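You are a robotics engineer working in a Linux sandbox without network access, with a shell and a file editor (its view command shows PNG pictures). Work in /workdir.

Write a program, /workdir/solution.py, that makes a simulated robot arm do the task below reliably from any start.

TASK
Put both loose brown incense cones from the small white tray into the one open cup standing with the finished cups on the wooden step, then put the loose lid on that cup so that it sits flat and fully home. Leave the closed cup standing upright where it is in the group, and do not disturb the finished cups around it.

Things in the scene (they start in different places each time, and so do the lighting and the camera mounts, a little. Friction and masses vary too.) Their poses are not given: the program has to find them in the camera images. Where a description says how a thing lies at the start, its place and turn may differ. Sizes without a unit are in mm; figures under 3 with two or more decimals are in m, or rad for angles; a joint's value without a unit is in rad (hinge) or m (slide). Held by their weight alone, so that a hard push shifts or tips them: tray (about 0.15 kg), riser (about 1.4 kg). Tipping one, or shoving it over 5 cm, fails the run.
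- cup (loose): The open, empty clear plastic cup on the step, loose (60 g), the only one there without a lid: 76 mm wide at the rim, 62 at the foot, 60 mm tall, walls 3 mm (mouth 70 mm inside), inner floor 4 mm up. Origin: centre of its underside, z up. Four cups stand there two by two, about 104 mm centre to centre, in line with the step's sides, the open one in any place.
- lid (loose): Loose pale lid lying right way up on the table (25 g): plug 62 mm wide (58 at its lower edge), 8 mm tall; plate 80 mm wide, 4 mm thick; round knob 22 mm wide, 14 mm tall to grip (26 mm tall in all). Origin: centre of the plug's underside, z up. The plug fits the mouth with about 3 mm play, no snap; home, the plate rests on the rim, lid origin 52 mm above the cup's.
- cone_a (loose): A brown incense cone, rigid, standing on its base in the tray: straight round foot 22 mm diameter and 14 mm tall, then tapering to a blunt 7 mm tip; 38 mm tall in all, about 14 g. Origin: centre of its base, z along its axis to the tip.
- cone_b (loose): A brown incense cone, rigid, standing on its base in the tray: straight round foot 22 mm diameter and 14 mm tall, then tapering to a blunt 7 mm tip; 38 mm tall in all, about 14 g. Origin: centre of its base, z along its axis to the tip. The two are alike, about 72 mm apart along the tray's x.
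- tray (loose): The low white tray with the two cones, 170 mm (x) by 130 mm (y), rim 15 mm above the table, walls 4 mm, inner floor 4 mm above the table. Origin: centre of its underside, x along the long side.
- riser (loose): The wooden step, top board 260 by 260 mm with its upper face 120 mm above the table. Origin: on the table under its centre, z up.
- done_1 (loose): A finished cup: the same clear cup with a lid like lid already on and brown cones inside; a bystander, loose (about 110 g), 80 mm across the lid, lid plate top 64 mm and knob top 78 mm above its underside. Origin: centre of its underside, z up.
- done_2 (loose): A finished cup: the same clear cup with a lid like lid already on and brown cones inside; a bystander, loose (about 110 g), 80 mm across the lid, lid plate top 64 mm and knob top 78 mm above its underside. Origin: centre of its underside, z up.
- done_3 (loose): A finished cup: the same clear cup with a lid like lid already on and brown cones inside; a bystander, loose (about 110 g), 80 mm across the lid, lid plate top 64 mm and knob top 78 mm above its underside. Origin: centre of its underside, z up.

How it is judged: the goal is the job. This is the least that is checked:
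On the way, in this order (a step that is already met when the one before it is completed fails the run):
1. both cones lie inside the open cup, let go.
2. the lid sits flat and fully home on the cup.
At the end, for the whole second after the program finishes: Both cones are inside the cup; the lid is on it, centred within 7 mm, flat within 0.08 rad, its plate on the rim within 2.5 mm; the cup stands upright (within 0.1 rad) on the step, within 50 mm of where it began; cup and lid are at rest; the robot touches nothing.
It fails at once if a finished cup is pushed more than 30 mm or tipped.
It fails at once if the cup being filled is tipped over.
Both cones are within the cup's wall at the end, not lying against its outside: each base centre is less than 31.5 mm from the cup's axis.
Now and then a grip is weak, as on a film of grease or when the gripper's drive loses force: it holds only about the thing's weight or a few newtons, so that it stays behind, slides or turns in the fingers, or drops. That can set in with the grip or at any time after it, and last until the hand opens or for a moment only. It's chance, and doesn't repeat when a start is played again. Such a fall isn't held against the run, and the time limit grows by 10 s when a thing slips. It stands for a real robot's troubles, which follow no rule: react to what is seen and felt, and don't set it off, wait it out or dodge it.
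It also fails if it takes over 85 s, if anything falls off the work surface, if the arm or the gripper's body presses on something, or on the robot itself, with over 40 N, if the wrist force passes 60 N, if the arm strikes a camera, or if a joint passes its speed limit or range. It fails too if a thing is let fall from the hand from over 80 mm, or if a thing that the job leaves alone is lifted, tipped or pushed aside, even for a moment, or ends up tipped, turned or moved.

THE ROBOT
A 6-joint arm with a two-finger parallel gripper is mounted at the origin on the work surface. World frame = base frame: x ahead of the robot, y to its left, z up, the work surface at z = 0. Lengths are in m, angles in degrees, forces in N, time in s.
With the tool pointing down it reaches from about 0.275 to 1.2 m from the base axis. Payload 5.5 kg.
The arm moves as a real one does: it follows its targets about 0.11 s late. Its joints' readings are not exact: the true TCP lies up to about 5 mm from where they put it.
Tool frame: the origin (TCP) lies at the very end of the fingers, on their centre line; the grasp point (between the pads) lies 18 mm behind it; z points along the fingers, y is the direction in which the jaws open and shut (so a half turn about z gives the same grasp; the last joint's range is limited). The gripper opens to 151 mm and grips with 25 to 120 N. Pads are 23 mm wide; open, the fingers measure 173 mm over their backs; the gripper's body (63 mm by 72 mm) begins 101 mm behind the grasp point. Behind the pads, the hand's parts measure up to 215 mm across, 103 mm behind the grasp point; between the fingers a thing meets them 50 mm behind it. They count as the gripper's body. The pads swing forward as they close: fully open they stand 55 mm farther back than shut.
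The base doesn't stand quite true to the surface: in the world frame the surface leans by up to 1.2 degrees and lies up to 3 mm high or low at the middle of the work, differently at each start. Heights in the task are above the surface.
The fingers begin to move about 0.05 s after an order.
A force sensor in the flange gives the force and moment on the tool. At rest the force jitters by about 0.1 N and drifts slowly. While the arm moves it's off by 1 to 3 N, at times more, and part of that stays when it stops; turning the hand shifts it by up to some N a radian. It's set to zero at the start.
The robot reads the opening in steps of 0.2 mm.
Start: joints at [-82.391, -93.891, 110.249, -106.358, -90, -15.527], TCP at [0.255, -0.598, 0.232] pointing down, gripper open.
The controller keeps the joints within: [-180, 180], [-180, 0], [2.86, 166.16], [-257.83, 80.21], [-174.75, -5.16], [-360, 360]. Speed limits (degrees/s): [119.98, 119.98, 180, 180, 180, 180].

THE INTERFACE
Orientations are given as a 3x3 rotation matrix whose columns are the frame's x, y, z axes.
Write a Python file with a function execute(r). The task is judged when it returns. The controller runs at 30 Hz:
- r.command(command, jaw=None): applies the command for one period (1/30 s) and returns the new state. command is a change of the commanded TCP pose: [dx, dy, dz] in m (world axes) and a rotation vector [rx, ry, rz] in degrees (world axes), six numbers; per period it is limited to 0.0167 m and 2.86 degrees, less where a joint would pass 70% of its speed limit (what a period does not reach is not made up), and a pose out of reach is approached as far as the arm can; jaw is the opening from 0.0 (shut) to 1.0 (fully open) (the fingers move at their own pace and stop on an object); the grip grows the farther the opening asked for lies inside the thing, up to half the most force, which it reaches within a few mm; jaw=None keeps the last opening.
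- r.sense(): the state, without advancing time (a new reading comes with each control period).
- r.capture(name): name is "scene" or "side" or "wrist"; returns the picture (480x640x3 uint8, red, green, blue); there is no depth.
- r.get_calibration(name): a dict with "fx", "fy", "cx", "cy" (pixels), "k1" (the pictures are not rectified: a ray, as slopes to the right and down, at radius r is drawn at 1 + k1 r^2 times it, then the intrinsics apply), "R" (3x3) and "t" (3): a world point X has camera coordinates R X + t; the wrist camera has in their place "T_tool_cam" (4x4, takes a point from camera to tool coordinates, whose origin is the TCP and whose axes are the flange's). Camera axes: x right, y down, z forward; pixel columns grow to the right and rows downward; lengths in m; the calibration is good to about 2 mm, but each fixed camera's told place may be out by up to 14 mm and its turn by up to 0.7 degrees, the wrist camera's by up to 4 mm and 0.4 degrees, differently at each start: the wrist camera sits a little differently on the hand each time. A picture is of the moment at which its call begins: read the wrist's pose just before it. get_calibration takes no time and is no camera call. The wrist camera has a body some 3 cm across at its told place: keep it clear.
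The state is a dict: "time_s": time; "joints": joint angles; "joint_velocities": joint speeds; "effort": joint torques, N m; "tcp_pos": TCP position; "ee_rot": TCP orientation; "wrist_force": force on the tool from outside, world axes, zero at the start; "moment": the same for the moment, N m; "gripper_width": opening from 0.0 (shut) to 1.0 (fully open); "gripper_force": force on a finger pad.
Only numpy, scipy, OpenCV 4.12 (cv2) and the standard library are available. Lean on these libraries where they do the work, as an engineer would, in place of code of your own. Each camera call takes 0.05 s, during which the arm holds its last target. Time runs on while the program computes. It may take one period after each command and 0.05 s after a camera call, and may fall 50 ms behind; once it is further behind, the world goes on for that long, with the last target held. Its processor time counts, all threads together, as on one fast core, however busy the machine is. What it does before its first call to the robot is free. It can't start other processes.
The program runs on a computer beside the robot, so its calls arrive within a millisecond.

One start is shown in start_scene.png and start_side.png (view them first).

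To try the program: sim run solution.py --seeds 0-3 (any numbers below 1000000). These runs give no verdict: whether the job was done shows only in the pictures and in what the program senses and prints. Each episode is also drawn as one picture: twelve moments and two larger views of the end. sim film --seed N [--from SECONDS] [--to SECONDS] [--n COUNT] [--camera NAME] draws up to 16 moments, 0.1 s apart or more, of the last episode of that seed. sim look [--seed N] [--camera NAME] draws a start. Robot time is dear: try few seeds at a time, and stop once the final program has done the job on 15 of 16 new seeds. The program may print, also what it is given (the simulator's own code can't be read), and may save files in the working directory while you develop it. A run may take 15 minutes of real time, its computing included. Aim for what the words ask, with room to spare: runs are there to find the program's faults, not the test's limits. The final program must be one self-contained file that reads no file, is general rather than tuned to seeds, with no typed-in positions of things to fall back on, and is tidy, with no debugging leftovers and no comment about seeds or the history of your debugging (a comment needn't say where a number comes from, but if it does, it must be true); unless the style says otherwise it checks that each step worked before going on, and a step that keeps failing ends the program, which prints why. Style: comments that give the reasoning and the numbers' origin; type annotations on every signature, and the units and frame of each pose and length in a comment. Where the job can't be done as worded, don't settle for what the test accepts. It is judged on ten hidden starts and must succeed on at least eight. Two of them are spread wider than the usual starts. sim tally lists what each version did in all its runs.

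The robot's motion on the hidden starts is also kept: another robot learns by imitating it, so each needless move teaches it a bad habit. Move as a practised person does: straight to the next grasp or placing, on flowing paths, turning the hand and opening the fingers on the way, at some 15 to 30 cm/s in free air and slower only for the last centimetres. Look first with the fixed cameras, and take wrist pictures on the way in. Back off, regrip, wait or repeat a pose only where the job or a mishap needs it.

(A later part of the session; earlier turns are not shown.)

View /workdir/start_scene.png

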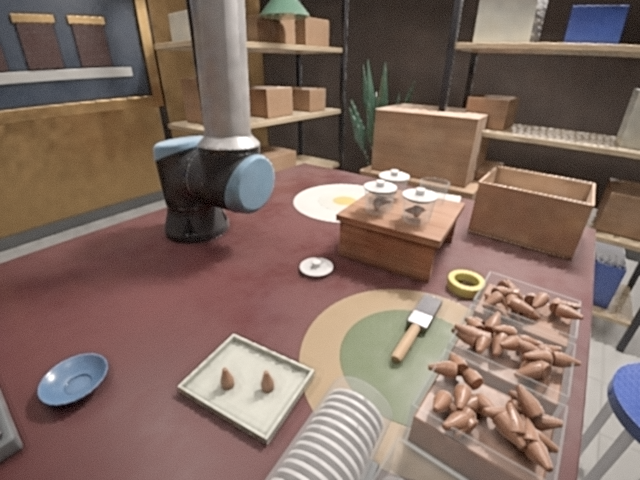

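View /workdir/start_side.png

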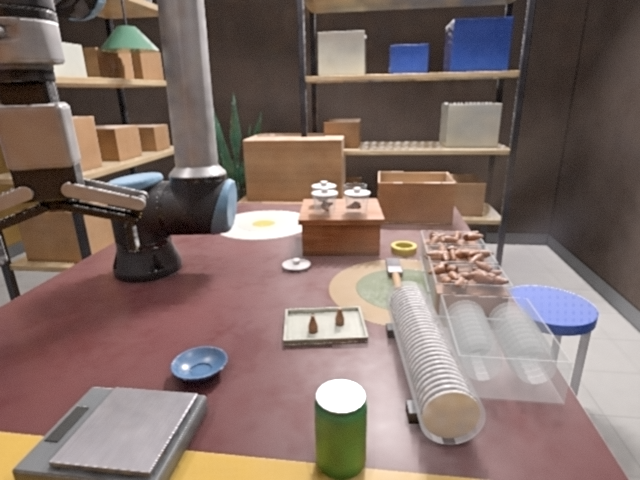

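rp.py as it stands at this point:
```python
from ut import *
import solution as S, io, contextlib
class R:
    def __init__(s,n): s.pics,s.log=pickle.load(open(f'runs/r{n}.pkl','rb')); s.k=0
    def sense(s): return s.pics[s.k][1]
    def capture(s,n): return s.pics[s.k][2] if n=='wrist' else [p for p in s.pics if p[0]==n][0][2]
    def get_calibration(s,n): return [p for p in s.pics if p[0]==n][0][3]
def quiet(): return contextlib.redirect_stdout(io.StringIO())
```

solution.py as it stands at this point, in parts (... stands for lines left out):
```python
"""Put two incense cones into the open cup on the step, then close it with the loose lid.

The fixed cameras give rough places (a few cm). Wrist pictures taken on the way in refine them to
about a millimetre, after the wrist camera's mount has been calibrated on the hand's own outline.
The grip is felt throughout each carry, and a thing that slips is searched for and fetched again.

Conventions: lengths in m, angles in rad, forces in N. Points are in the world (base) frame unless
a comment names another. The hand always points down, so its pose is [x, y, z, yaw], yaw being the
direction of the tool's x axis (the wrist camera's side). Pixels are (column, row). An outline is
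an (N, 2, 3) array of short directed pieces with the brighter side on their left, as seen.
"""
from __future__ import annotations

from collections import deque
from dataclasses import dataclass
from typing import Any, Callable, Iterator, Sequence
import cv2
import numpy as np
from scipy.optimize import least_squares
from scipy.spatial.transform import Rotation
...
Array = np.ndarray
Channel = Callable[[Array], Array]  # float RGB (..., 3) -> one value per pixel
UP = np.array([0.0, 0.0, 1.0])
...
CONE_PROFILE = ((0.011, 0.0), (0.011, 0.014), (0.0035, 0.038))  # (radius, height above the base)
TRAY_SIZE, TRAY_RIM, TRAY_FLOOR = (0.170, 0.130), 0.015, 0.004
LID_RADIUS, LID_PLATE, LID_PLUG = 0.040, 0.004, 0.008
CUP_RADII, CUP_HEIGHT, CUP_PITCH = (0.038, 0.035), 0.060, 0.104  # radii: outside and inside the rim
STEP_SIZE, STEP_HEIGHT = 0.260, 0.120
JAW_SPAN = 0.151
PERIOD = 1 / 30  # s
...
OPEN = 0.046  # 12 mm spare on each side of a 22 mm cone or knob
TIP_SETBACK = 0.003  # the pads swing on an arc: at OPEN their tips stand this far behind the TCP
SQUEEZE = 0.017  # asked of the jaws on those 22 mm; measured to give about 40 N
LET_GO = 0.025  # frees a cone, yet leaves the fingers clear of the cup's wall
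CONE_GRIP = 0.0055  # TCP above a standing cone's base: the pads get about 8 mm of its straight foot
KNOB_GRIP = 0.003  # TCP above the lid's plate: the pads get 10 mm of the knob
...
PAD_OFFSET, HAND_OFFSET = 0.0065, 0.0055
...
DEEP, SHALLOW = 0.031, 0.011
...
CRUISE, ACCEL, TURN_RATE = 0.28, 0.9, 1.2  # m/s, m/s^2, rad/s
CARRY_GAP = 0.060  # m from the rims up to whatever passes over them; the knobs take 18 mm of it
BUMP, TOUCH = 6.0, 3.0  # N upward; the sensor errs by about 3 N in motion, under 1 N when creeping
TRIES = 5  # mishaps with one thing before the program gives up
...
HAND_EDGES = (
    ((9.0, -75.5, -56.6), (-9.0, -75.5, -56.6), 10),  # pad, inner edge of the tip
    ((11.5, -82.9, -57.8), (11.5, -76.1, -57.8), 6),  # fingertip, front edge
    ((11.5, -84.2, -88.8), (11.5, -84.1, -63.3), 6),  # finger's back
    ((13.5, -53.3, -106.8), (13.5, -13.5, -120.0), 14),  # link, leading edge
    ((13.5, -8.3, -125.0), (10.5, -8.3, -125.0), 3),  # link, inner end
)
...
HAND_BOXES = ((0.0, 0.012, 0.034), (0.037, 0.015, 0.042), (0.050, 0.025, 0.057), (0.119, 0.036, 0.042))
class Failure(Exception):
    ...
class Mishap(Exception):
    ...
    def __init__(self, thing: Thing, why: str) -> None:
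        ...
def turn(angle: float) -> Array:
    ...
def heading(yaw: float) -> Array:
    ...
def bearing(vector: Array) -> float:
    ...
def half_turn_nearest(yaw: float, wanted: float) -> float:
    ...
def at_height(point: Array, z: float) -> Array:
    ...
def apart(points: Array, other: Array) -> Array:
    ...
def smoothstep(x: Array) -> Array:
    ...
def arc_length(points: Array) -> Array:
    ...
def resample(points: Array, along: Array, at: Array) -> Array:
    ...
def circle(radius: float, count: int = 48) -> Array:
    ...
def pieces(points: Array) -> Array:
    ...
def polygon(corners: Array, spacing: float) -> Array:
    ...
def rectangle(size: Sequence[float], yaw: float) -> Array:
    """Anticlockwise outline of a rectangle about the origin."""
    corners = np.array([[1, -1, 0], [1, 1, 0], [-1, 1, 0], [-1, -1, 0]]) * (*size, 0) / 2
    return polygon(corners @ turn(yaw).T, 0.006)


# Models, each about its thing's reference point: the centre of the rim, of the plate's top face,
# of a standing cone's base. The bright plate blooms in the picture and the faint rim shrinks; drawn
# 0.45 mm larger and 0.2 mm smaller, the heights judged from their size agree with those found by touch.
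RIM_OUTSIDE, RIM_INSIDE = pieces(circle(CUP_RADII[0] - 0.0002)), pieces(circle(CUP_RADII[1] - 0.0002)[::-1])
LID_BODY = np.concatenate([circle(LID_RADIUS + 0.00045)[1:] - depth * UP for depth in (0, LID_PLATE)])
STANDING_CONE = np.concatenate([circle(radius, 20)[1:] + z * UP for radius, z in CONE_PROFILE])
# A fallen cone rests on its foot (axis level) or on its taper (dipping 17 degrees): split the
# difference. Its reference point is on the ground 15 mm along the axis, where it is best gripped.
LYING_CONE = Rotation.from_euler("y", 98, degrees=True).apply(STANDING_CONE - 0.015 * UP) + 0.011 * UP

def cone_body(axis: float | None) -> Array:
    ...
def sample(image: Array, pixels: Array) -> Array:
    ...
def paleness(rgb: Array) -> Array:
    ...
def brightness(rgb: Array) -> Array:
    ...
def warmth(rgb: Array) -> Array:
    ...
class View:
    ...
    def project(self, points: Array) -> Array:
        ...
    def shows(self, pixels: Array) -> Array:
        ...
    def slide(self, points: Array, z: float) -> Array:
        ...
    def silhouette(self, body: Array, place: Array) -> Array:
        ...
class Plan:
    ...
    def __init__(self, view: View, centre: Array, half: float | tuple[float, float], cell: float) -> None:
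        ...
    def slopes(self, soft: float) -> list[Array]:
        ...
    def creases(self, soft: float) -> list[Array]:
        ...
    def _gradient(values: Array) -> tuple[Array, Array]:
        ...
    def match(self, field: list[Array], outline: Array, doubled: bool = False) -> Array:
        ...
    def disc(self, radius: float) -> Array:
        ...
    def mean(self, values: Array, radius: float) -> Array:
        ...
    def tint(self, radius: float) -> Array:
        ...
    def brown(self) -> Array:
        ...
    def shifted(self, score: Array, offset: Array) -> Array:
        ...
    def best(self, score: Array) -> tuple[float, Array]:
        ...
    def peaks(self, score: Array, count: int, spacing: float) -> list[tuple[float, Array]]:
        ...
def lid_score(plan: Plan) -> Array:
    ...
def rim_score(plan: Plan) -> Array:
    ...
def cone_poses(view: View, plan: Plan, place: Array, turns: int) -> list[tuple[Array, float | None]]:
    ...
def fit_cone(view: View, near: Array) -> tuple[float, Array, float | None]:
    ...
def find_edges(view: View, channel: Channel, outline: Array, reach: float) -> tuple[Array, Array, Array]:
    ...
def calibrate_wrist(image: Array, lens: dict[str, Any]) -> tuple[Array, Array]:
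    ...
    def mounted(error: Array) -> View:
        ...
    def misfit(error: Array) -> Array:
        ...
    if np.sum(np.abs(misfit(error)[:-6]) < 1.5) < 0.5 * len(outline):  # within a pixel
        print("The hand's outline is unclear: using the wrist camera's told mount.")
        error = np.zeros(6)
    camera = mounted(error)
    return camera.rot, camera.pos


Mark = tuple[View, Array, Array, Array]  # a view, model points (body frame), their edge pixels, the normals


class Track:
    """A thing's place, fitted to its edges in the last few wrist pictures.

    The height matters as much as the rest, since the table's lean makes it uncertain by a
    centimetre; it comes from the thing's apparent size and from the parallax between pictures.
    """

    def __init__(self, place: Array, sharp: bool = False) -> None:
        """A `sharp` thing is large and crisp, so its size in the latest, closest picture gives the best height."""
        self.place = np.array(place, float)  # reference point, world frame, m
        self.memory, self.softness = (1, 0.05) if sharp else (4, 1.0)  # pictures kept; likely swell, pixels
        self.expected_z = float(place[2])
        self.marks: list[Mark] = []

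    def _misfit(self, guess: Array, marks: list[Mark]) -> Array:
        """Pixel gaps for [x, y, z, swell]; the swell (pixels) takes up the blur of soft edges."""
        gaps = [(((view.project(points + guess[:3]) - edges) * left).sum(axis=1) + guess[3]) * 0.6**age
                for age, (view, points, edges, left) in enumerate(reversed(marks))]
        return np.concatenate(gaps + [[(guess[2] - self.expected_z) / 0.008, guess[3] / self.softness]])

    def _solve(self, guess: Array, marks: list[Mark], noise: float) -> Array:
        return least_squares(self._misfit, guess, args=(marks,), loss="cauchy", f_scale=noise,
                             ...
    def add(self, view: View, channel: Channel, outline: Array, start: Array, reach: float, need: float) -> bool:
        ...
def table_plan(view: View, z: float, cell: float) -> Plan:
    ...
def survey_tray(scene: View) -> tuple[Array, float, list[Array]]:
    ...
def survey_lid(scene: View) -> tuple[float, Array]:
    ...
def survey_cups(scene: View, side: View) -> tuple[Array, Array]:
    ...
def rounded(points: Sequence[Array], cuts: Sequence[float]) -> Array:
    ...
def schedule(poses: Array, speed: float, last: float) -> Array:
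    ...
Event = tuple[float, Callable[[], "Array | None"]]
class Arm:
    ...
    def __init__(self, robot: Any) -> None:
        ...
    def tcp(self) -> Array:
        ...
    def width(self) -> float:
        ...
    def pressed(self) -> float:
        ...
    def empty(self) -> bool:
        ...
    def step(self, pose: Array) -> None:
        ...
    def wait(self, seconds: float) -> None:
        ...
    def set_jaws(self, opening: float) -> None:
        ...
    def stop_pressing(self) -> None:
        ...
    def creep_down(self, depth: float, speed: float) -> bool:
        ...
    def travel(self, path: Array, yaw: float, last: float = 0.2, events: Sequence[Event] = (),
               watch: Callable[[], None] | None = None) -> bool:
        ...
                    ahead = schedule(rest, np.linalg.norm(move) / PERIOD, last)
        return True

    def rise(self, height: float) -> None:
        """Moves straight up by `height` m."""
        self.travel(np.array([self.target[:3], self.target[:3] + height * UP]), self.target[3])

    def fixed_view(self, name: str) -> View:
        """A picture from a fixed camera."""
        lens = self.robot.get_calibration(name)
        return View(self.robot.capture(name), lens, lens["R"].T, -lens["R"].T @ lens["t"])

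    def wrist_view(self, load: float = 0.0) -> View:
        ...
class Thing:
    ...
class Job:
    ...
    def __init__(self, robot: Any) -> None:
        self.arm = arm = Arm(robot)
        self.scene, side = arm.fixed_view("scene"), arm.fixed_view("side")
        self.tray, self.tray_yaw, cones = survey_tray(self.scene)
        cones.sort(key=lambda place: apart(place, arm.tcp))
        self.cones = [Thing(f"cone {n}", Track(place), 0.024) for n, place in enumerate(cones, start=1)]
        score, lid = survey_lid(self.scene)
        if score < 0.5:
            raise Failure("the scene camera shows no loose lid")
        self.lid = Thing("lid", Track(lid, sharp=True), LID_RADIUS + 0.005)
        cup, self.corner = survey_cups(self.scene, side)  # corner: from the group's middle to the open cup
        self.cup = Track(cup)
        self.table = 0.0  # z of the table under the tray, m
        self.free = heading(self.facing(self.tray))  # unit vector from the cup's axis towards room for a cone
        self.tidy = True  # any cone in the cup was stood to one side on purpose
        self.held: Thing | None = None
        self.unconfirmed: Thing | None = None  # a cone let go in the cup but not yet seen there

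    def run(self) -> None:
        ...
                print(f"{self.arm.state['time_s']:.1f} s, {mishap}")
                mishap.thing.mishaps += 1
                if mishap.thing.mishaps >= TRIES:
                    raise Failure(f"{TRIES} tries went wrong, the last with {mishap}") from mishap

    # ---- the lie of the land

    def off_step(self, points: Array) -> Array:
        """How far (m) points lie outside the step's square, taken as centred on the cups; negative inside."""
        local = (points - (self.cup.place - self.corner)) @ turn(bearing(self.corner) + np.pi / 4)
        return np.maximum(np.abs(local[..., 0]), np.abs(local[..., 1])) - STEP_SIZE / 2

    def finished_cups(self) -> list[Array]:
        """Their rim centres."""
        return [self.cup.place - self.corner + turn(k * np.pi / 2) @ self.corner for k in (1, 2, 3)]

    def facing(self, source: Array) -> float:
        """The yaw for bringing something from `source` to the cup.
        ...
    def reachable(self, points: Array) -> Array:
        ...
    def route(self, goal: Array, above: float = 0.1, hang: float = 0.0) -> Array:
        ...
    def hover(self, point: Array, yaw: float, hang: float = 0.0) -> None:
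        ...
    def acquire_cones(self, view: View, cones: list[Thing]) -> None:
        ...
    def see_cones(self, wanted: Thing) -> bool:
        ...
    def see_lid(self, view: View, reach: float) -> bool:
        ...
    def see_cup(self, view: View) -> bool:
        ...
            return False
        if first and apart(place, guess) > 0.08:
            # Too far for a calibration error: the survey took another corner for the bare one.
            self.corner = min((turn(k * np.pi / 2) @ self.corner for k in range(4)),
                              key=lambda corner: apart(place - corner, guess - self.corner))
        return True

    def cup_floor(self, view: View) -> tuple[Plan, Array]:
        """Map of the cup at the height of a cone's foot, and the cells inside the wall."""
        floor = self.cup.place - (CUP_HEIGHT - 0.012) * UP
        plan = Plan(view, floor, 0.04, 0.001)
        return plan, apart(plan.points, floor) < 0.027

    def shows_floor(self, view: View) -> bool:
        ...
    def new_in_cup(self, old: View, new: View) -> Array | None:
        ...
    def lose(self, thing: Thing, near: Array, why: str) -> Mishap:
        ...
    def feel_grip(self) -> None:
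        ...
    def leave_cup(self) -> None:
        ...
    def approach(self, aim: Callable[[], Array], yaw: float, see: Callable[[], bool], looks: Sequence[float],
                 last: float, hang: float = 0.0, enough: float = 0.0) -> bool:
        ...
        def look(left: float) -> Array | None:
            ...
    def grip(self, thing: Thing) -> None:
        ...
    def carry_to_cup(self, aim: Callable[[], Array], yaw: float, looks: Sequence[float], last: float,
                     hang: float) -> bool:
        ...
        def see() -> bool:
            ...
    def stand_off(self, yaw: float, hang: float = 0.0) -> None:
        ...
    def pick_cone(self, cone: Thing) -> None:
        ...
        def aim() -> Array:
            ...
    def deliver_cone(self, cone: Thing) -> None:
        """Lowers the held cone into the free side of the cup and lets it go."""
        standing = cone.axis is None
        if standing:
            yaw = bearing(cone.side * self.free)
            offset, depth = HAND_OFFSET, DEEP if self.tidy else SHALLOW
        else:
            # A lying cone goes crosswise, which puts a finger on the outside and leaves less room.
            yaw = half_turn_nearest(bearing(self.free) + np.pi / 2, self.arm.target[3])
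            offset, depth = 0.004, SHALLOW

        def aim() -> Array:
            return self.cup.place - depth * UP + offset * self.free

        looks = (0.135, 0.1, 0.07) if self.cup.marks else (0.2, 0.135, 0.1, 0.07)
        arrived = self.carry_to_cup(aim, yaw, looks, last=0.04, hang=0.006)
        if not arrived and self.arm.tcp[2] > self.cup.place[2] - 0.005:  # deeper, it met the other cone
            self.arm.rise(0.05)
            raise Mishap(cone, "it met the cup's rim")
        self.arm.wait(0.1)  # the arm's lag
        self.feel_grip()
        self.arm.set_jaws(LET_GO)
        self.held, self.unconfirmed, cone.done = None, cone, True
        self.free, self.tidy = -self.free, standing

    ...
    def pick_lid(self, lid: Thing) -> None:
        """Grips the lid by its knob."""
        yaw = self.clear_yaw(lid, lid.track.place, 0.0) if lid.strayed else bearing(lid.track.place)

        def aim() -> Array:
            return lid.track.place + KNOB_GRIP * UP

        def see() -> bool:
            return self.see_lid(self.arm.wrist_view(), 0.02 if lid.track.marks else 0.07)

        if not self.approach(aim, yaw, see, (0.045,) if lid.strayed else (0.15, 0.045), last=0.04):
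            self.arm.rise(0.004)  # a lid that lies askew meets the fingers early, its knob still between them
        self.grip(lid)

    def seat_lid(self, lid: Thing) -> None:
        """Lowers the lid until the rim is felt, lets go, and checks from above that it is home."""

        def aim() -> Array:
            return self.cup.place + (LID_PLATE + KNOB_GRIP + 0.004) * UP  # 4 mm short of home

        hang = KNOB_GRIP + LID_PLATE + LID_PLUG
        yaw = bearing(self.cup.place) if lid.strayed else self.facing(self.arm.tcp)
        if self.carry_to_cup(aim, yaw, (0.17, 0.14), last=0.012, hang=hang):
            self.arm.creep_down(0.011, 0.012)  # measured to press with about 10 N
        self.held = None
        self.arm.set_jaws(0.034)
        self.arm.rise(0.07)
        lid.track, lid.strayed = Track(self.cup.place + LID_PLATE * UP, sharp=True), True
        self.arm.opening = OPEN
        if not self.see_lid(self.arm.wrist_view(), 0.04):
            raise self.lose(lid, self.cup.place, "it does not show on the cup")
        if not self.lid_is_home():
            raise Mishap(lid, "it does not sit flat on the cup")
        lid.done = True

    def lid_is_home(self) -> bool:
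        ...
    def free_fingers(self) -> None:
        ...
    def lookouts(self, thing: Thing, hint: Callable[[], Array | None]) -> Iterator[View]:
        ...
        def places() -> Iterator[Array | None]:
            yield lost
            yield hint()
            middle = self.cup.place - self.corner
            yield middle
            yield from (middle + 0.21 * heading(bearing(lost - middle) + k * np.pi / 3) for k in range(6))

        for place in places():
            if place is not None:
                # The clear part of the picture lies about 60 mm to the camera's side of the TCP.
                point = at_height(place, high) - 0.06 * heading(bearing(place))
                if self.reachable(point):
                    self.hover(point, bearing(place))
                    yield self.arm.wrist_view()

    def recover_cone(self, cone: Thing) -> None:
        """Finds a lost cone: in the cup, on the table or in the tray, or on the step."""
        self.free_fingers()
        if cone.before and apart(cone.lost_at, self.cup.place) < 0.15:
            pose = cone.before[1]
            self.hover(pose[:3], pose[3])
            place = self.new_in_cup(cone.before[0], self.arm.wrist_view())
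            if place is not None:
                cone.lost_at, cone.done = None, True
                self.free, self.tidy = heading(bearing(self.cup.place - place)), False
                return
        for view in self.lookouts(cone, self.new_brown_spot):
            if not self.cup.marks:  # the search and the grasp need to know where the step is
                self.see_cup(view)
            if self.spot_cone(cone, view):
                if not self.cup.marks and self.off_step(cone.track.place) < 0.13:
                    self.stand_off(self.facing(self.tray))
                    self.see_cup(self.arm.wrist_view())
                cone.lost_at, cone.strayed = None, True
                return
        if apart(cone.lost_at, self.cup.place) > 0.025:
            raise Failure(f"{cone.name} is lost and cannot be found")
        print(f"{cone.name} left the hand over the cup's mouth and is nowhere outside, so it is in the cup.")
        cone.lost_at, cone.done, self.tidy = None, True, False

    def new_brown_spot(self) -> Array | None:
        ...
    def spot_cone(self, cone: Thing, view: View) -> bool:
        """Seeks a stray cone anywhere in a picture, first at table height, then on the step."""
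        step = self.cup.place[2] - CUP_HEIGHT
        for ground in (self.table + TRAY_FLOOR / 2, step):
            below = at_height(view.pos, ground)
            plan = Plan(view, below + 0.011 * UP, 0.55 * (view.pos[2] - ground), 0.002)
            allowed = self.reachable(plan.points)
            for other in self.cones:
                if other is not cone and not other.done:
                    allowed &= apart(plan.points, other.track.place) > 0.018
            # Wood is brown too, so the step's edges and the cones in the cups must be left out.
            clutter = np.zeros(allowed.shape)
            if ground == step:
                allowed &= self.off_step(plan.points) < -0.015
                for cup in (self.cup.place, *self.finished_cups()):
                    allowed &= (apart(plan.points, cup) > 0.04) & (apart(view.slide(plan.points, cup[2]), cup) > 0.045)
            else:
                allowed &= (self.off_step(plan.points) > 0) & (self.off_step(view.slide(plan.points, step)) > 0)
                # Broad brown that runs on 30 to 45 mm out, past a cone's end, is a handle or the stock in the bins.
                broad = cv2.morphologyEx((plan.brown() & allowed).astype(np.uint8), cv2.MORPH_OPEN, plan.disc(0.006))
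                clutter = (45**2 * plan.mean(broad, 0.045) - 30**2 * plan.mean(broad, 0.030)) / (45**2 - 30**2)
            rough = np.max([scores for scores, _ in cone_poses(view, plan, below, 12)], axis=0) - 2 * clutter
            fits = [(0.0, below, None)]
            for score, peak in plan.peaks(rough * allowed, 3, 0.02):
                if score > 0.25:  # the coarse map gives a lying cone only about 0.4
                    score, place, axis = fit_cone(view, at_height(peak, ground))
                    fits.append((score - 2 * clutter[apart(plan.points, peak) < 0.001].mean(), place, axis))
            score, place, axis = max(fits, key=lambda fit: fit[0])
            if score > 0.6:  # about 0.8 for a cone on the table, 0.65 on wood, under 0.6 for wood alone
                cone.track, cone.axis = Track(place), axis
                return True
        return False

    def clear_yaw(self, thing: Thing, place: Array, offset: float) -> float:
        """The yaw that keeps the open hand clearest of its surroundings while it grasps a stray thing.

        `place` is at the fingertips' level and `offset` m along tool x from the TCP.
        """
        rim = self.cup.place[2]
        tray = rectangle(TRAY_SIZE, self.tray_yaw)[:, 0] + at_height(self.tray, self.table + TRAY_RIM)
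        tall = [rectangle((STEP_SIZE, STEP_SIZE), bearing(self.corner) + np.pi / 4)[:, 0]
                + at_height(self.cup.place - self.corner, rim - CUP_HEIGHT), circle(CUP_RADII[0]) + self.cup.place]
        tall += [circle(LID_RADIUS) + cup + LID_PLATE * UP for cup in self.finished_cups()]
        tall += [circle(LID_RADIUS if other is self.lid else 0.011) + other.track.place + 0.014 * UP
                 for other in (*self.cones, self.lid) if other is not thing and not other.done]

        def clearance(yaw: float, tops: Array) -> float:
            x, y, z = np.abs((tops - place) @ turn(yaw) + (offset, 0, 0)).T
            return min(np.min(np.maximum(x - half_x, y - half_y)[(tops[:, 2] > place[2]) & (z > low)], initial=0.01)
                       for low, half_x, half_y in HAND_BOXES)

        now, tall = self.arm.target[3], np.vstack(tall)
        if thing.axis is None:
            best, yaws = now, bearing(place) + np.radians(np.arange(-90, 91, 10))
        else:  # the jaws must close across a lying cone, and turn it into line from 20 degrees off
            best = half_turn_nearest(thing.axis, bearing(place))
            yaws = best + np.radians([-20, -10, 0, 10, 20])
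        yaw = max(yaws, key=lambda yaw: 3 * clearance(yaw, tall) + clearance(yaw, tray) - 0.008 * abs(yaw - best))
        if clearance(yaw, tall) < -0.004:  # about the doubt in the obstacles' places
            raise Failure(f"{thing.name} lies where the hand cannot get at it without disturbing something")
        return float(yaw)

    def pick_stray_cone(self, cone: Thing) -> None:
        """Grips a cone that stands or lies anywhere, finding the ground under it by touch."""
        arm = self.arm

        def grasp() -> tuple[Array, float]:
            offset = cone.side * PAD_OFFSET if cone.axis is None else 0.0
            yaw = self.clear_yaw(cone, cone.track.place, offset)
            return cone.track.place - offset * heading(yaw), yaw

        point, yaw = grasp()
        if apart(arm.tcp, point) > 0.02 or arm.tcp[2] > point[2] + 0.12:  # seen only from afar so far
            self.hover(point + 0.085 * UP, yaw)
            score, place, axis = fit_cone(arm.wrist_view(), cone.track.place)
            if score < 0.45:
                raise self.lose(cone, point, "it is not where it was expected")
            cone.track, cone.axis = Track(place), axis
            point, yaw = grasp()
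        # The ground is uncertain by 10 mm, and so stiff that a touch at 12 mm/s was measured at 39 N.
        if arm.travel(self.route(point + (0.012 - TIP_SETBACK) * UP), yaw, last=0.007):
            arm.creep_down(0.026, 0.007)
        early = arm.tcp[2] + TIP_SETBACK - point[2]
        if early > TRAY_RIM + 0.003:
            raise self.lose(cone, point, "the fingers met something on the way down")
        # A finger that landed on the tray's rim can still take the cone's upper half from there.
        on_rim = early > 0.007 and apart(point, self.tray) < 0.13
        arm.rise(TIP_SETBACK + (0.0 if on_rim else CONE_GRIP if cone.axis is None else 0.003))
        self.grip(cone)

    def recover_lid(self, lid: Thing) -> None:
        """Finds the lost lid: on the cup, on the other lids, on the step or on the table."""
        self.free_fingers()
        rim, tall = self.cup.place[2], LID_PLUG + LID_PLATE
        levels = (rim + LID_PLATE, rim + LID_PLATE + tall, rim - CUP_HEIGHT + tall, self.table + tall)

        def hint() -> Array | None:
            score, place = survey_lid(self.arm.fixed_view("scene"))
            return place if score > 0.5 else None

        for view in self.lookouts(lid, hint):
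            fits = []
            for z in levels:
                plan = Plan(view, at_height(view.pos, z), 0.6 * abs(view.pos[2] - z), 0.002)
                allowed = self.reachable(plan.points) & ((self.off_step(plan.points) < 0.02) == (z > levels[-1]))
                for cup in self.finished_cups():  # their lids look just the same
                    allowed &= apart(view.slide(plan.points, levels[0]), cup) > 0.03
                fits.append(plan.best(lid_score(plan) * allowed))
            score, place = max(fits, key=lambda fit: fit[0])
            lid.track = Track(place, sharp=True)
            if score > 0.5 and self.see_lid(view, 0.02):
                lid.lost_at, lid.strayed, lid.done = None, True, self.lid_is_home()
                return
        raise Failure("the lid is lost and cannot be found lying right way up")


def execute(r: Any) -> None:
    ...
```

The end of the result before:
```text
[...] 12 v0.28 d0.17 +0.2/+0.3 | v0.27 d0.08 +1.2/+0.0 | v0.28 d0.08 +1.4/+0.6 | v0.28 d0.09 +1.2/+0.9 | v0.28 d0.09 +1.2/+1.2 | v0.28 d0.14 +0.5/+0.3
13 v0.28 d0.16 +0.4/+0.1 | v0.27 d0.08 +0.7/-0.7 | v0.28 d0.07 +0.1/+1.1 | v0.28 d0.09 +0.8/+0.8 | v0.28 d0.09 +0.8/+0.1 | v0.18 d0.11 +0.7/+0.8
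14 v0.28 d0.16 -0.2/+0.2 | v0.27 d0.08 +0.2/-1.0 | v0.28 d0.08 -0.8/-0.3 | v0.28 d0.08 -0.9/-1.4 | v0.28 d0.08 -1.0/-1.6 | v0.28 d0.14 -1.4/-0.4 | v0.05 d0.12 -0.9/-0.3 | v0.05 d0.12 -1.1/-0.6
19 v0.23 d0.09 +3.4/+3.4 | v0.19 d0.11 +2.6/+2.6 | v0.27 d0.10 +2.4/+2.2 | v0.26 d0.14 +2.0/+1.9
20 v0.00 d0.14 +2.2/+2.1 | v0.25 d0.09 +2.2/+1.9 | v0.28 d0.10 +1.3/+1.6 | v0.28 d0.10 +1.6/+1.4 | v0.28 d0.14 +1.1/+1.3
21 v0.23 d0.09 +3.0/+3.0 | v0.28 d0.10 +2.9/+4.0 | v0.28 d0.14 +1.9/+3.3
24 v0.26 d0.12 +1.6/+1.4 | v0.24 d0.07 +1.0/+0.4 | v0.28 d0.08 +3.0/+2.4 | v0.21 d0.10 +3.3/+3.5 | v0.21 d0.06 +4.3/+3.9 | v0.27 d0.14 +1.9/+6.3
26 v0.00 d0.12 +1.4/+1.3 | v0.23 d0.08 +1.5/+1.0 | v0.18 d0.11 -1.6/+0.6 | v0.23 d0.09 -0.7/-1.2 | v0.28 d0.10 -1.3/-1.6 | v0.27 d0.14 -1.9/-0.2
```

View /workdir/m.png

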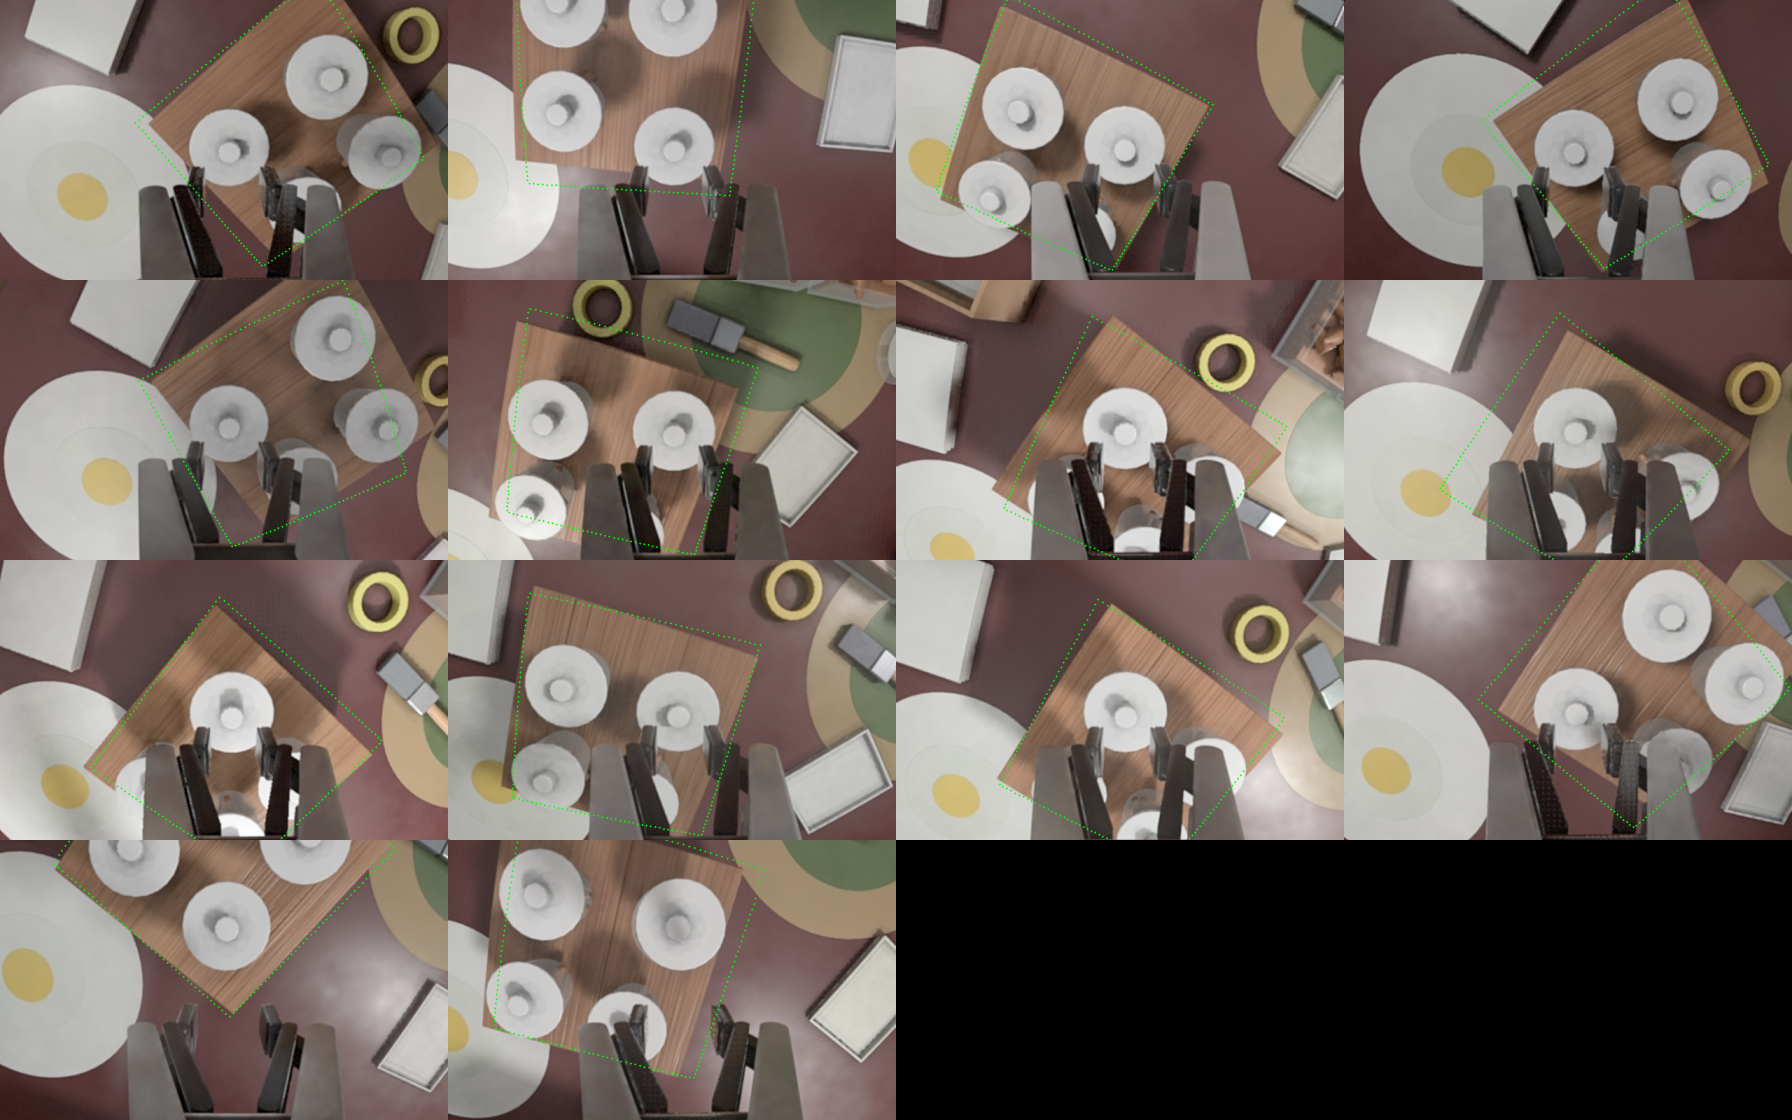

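```bash
cd /workdir; python3 - <<'E'
s=open('solution.py').read()
def rep(a,b,n=1):
    global s
    assert s.count(a)==n,(a,s.count(a)); s=s.replace(a,b)
def between(a,b,new):
    global s
    i=s.index(a); j=s.index(b,i); s=s[:i]+new+s[j:]
between("class Track:","    def _misfit",'''class Track:
    """A thing's place, fitted to its edges in wrist pictures.

    The height matters as much as the rest, since the table's lean makes it uncertain by a centimetre.
    The lid and the rim are large enough for their size in one picture to give it; a cone's has to
    come from the parallax between several.
    """

    def __init__(self, place: Array, memory: int = 1, softness: float = 1.0) -> None:
        self.place = np.array(place, float)  # reference point, world frame, m
        self.expected_z = float(place[2])
        self.memory = memory  # pictures fitted together
        self.softness = softness  # pixels by which blur may swell or shrink the outline
        self.marks: list[Mark] = []

''')
rep("Track(lid, sharp=True)","Track(lid, softness=CRISP)")
rep("LID_PLATE * UP, sharp=True)","LID_PLATE * UP, softness=CRISP)")
rep("Track(place, sharp=True)","Track(place, softness=CRISP)")
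rep('Track(place), 0.024)','Track(place, memory=4), 0.024)')
rep('''Mark = tuple[''','''CRISP = 0.05  # pixels: the lid's edge is sharp, so its apparent size can be trusted
Mark = tuple[''')
rep("CUP_RADII[0] - 0.0002","CUP_RADII[0] - 0.0001"); rep("CUP_RADII[1] - 0.0002","CUP_RADII[1] - 0.0001"); rep("0.2 mm smaller","0.1 mm smaller")
rep('''        self.table = 0.0 ''','''        self.step_seen: tuple[float, Array, float] | None = None  # score, centre, yaw; only after a mishap
        self.table = 0.0 ''')
between("    def off_step(","    def finished_cups",'''    def step_pose(self) -> tuple[Array, float]:
        """Centre of the step's top face, and its yaw. Judged from the cups, it may be 25 mm out."""
        if self.step_seen:
            return self.step_seen[1:]
        return self.cup.place - self.corner - CUP_HEIGHT * UP, bearing(self.corner) + np.pi / 4

    def off_step(self, points: Array) -> Array:
        """How far (m) points lie outside the step's square, horizontally; negative inside."""
        centre, yaw = self.step_pose()
        local = (points - centre) @ turn(yaw)
        return np.maximum(np.abs(local[..., 0]), np.abs(local[..., 1])) - STEP_SIZE / 2

''')
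rep('''    def cup_floor(''','''    def see_step(self, view: View) -> None:
        """Measures the step's top, keeping the best fit so far. It is sought about the cups, once they are seen."""
        if not self.cup.marks and not self.see_cup(view):
            return
        middle = self.cup.place - self.corner - CUP_HEIGHT * UP
        plan = Plan(view, middle, 0.22, 0.002)
        creases, shift = plan.creases(0.03), apart(plan.points, middle)
        for yaw in bearing(self.corner) + np.radians(np.arange(33, 58, 1.5)):
            fit = plan.match(creases, rectangle((STEP_SIZE, STEP_SIZE), yaw), doubled=True)
            score, centre = plan.best((fit - 0.5 * shift) * (shift < 0.04))
            if score > (self.step_seen[0] if self.step_seen else 0.25):  # 0.25 is one whole side
                self.step_seen = score, centre, yaw

    def cup_floor(''')
rep('''                if self.reachable(point):
                    self.hover(point, bearing(place))
                    yield self.arm.wrist_view()''','''                if self.reachable(point):
                    self.hover(point, bearing(place))
                    view = self.arm.wrist_view()
                    self.see_step(view)
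                    yield view''')
between("            if not self.cup.marks:  # the search","                cone.lost_at, cone.strayed",'''            if self.spot_cone(cone, view):
                self.mind_step(cone.track.place)
''')
rep('''    def recover_cone(''','''    def mind_step(self, place: Array) -> None:
        """Takes a look at the step if a thing has to be fetched from near it and it is still unmeasured."""
        if not self.step_seen and self.off_step(place) < 0.13:
            self.stand_off(self.facing(self.tray))
            self.see_step(self.arm.wrist_view())

    def recover_cone(''')
rep('''                allowed &= (self.off_step(plan.points) > 0) & (self.off_step(view.slide(plan.points, step)) > 0)
''','''                in_sight = self.off_step(view.slide(plan.points, step))
                allowed &= (self.off_step(plan.points) > -0.01) & (in_sight > 0)
                clear = allowed & (self.off_step(plan.points) > 0.005) & (in_sight > 0.005)
''')
rep("(plan.brown() & allowed).astype","(plan.brown() & clear).astype")
rep('''offset: float) -> float:
        """The yaw that keeps the open hand clearest of its surroundings while it grasps a stray thing.
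''','''offset: float) -> tuple[float, float]:
        """The yaw that keeps the open hand clearest of its surroundings at a stray thing, and the gap left (m).
''')
between("        rim = self.cup.place[2]\n        tray = ","        tall += [circle(LID_RADIUS) + cup",'''        centre, step_yaw = self.step_pose()
        tray = rectangle(TRAY_SIZE, self.tray_yaw)[:, 0] + at_height(self.tray, self.table + TRAY_RIM)
        tall = [rectangle((STEP_SIZE, STEP_SIZE), step_yaw)[:, 0] + centre, circle(CUP_RADII[0]) + self.cup.place]
''')
between("        if clearance(yaw, tall) < -0.004","        if apart(arm.tcp, point) > 0.02",'''        return float(yaw), clearance(yaw, tall)

    def pick_stray_cone(self, cone: Thing) -> None:
        """Grips a cone that stands or lies anywhere, finding the ground under it by touch."""
        arm, ground = self.arm, cone.track.place[2]

        def grasp() -> tuple[Array, float, float]:
            offset = cone.side * PAD_OFFSET if cone.axis is None else 0.0
            yaw, gap = self.clear_yaw(cone, cone.track.place, offset)
            return cone.track.place - offset * heading(yaw), yaw, gap

        point, yaw, gap = grasp()
        if gap < 0.005 and ground < self.table + TRAY_RIM and self.off_step(point) < 0.065:
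            self.pick_cone_by_step(cone)
            return
        if gap < -NUDGE:
            raise Failure(f"{cone.name} lies where the hand cannot get at it without disturbing something")
''')
between("            point, yaw = grasp()\n        # The ground","    def recover_lid",'''            point, yaw, _ = grasp()
        if arm.travel(self.route(point + (GROUND_DOUBT - TIP_SETBACK) * UP), yaw, last=GROUND_SPEED):
            arm.creep_down(2 * GROUND_DOUBT, GROUND_SPEED)
        early = arm.tcp[2] + TIP_SETBACK - ground
        if early > TRAY_RIM + 0.003:
            raise self.lose(cone, point, "the fingers met something on the way down")
        # A finger that landed on the tray's rim can still take the cone's upper half from there.
        on_rim = early > 0.007 and apart(point, self.tray) < 0.13
        arm.rise(TIP_SETBACK + (0.0 if on_rim else CONE_GRIP if cone.axis is None else 0.003))
        self.grip(cone)

    def pick_cone_by_step(self, cone: Thing) -> None:
        """Grips a cone at the foot of the step, with the jaws along its side and the hand leaning away.

        At 30 degrees the gripper's body clears the step's top by 25 mm. The cone is taken however
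        it lies, end to end if need be, so the jaws open wider than it is long.
        """
        arm, place = self.arm, cone.track.place
        centre, step_yaw = self.step_pose()
        out = max((heading(step_yaw + k * np.pi / 2) for k in range(4)), key=lambda side: side @ (place - centre))
        if not self.reachable(place + 0.2 * out):  # where the wrist will be
            raise Failure(f"{cone.name} lies behind the step, out of the arm's reach")
        lean, yaw = np.radians(30) * np.cross(UP, out), half_turn_nearest(bearing(out), bearing(place))
        middle = place if cone.axis is None else place + 0.004 * heading(cone.axis)
        point = middle + (GROUND_DOUBT + 0.002) * UP
        retreat = point + 0.12 * Rotation.from_rotvec(lean).apply(UP)
        arm.opening = 0.058
        self.hover(retreat, yaw)
        arm.lean(lean)
        if arm.travel(np.array([retreat, point]), yaw, last=GROUND_SPEED):
            arm.creep_down(2 * GROUND_DOUBT, GROUND_SPEED)
        arm.rise(0.006)  # from this opening the tips swing 5 mm forward as they close
        arm.set_jaws(SQUEEZE)
        arm.travel(np.array([arm.target[:3], retreat]), yaw)
        arm.lean(-lean)
        if arm.empty:
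            raise self.lose(cone, place, "the fingers did not close on it")
        self.held, cone.before, cone.axis = cone, None, yaw  # held askew, it is placed like a lying one

''')
rep('''    def fixed_view(''','''    def lean(self, rotation: Array) -> None:
        """Turns the hand about the TCP by a rotation vector (world axes) in a second; undo it before any yaw."""
        for share in np.diff(smoothstep(np.linspace(0, 1, 31))):
            self.state = self.robot.command([0, 0, 0, *np.degrees(rotation * share)], self.opening / JAW_SPAN)
        self.wait(0.8)  # the force reading shifts with the lean: refill its history

    def fixed_view(''')
rep('''TRIES = 5 ''','''# Ground away from the tray is this uncertain in height (m), and is felt for at this speed (m/s):
# the table is so stiff that a touch at 12 mm/s was measured at 39 N.
GROUND_DOUBT, GROUND_SPEED = 0.012, 0.007
NUDGE = 0.004  # m: an overlap with an obstacle this small is within the doubt about its place
TRIES = 5 ''')
rep('''        yaw = self.clear_yaw(lid, lid.track.place, 0.0) if lid.strayed else bearing(lid.track.place)
''','''        yaw = bearing(lid.track.place)
        if lid.strayed:
            self.mind_step(lid.track.place)
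            yaw, gap = self.clear_yaw(lid, lid.track.place, 0.0)
            if gap < -NUDGE:
                raise Failure("the lid lies where the hand cannot get at it without disturbing something")
''')
rep('''        if not self.step_seen and self.off_step(place) < 0.13:''','''        if not self.step_seen and place[2] < self.cup.place[2] and self.off_step(place) < 0.13:''')
rep('''            offset, depth = 0.004, SHALLOW
''','''            # Held end to end, it makes the fingers too wide for the mouth.
            offset, depth = (0.004, SHALLOW) if self.arm.width < LET_GO else (0.0, -0.003)
''')
rep("        self.arm.set_jaws(LET_GO)\n","        self.arm.set_jaws(LET_GO if self.arm.width < LET_GO else OPEN)\n")
rep("The hand always points down, so its pose","The hand points down but for one rare grasp, so its pose")
open('solution.py','w').write(s)
E
cat > t11.py <<'E'
from rp import *
import time
L=[]
for n in (15,16,23,25,9,18,17,26):
    r=R(n); j=S.Job(r)
    for r.k in (3,4,5): j.see_cones(j.cones[0])
    j.cones[1].done=n in(23,25,26)
    ks=[k for k,p in enumerate(r.pics) if p[0]=='wrist' and k>5 and p[1]['tcp_pos'][2]>.245 and p[1]['gripper_width']>.3 ]
    if n in(23,25,26):
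        for r.k in range(6,ks[0]): j.see_cup(j.arm.wrist_view(.024))
    for r.k in ks[:2]:
        v=j.arm.wrist_view(); t=time.process_time(); j.see_step(v); t=time.process_time()-t; a=v.image.copy(); c,y=j.step_pose()
        ok=j.spot_cone(j.cones[0],v)
        print(n,r.k,j.step_seen and round(j.step_seen[0],2),round(t,2),ok and (j.cones[0].track.place.round(3),j.off_step(j.cones[0].track.place).round(3)))
        for q in v.project(S.rectangle((.26,.26),y)[:,0]+c): cv2.circle(a,tuple(q.astype(int)),1,(0,255,0),-1)
        if ok: cv2.circle(a,tuple(v.project(j.cones[0].track.place).astype(int)),25,(0,255,255),1)
        L.append(a[:400])
save('m.png',cv2.resize(grid(L,4),None,fx=.75,fy=.75,interpolation=cv2.INTER_AREA))
E
python3 t11.py
```

View /workdir/m.png

```text
15 6 None 0.36 False
16 8 0.29 0.36 (array([0.558, 0.059, 0.003]), np.float64(0.149))
16 10 0.31 0.28 (array([0.558, 0.055, 0.003]), np.float64(0.123))
23 12 0.43 0.27 False
23 14 0.43 0.27 False
25 15 0.26 0.2 (array([0.536, 0.06 , 0.003]), np.float64(0.027))
9 6 0.27 0.25 (array([0.517, 0.01 , 0.001]), np.float64(0.134))
9 8 0.27 0.21 (array([0.518, 0.01 , 0.001]), np.float64(0.133))
18 6 None 0.05 (array([0.501, 0.034, 0.   ]), np.float64(0.047))
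18 15 0.38 0.3 False
17 6 None 0.06 (array([ 0.449, -0.042,  0.008]), np.float64(0.177))
17 11 None 0.06 False
26 13 0.34 0.24 False
26 15 0.34 0.21 False
```

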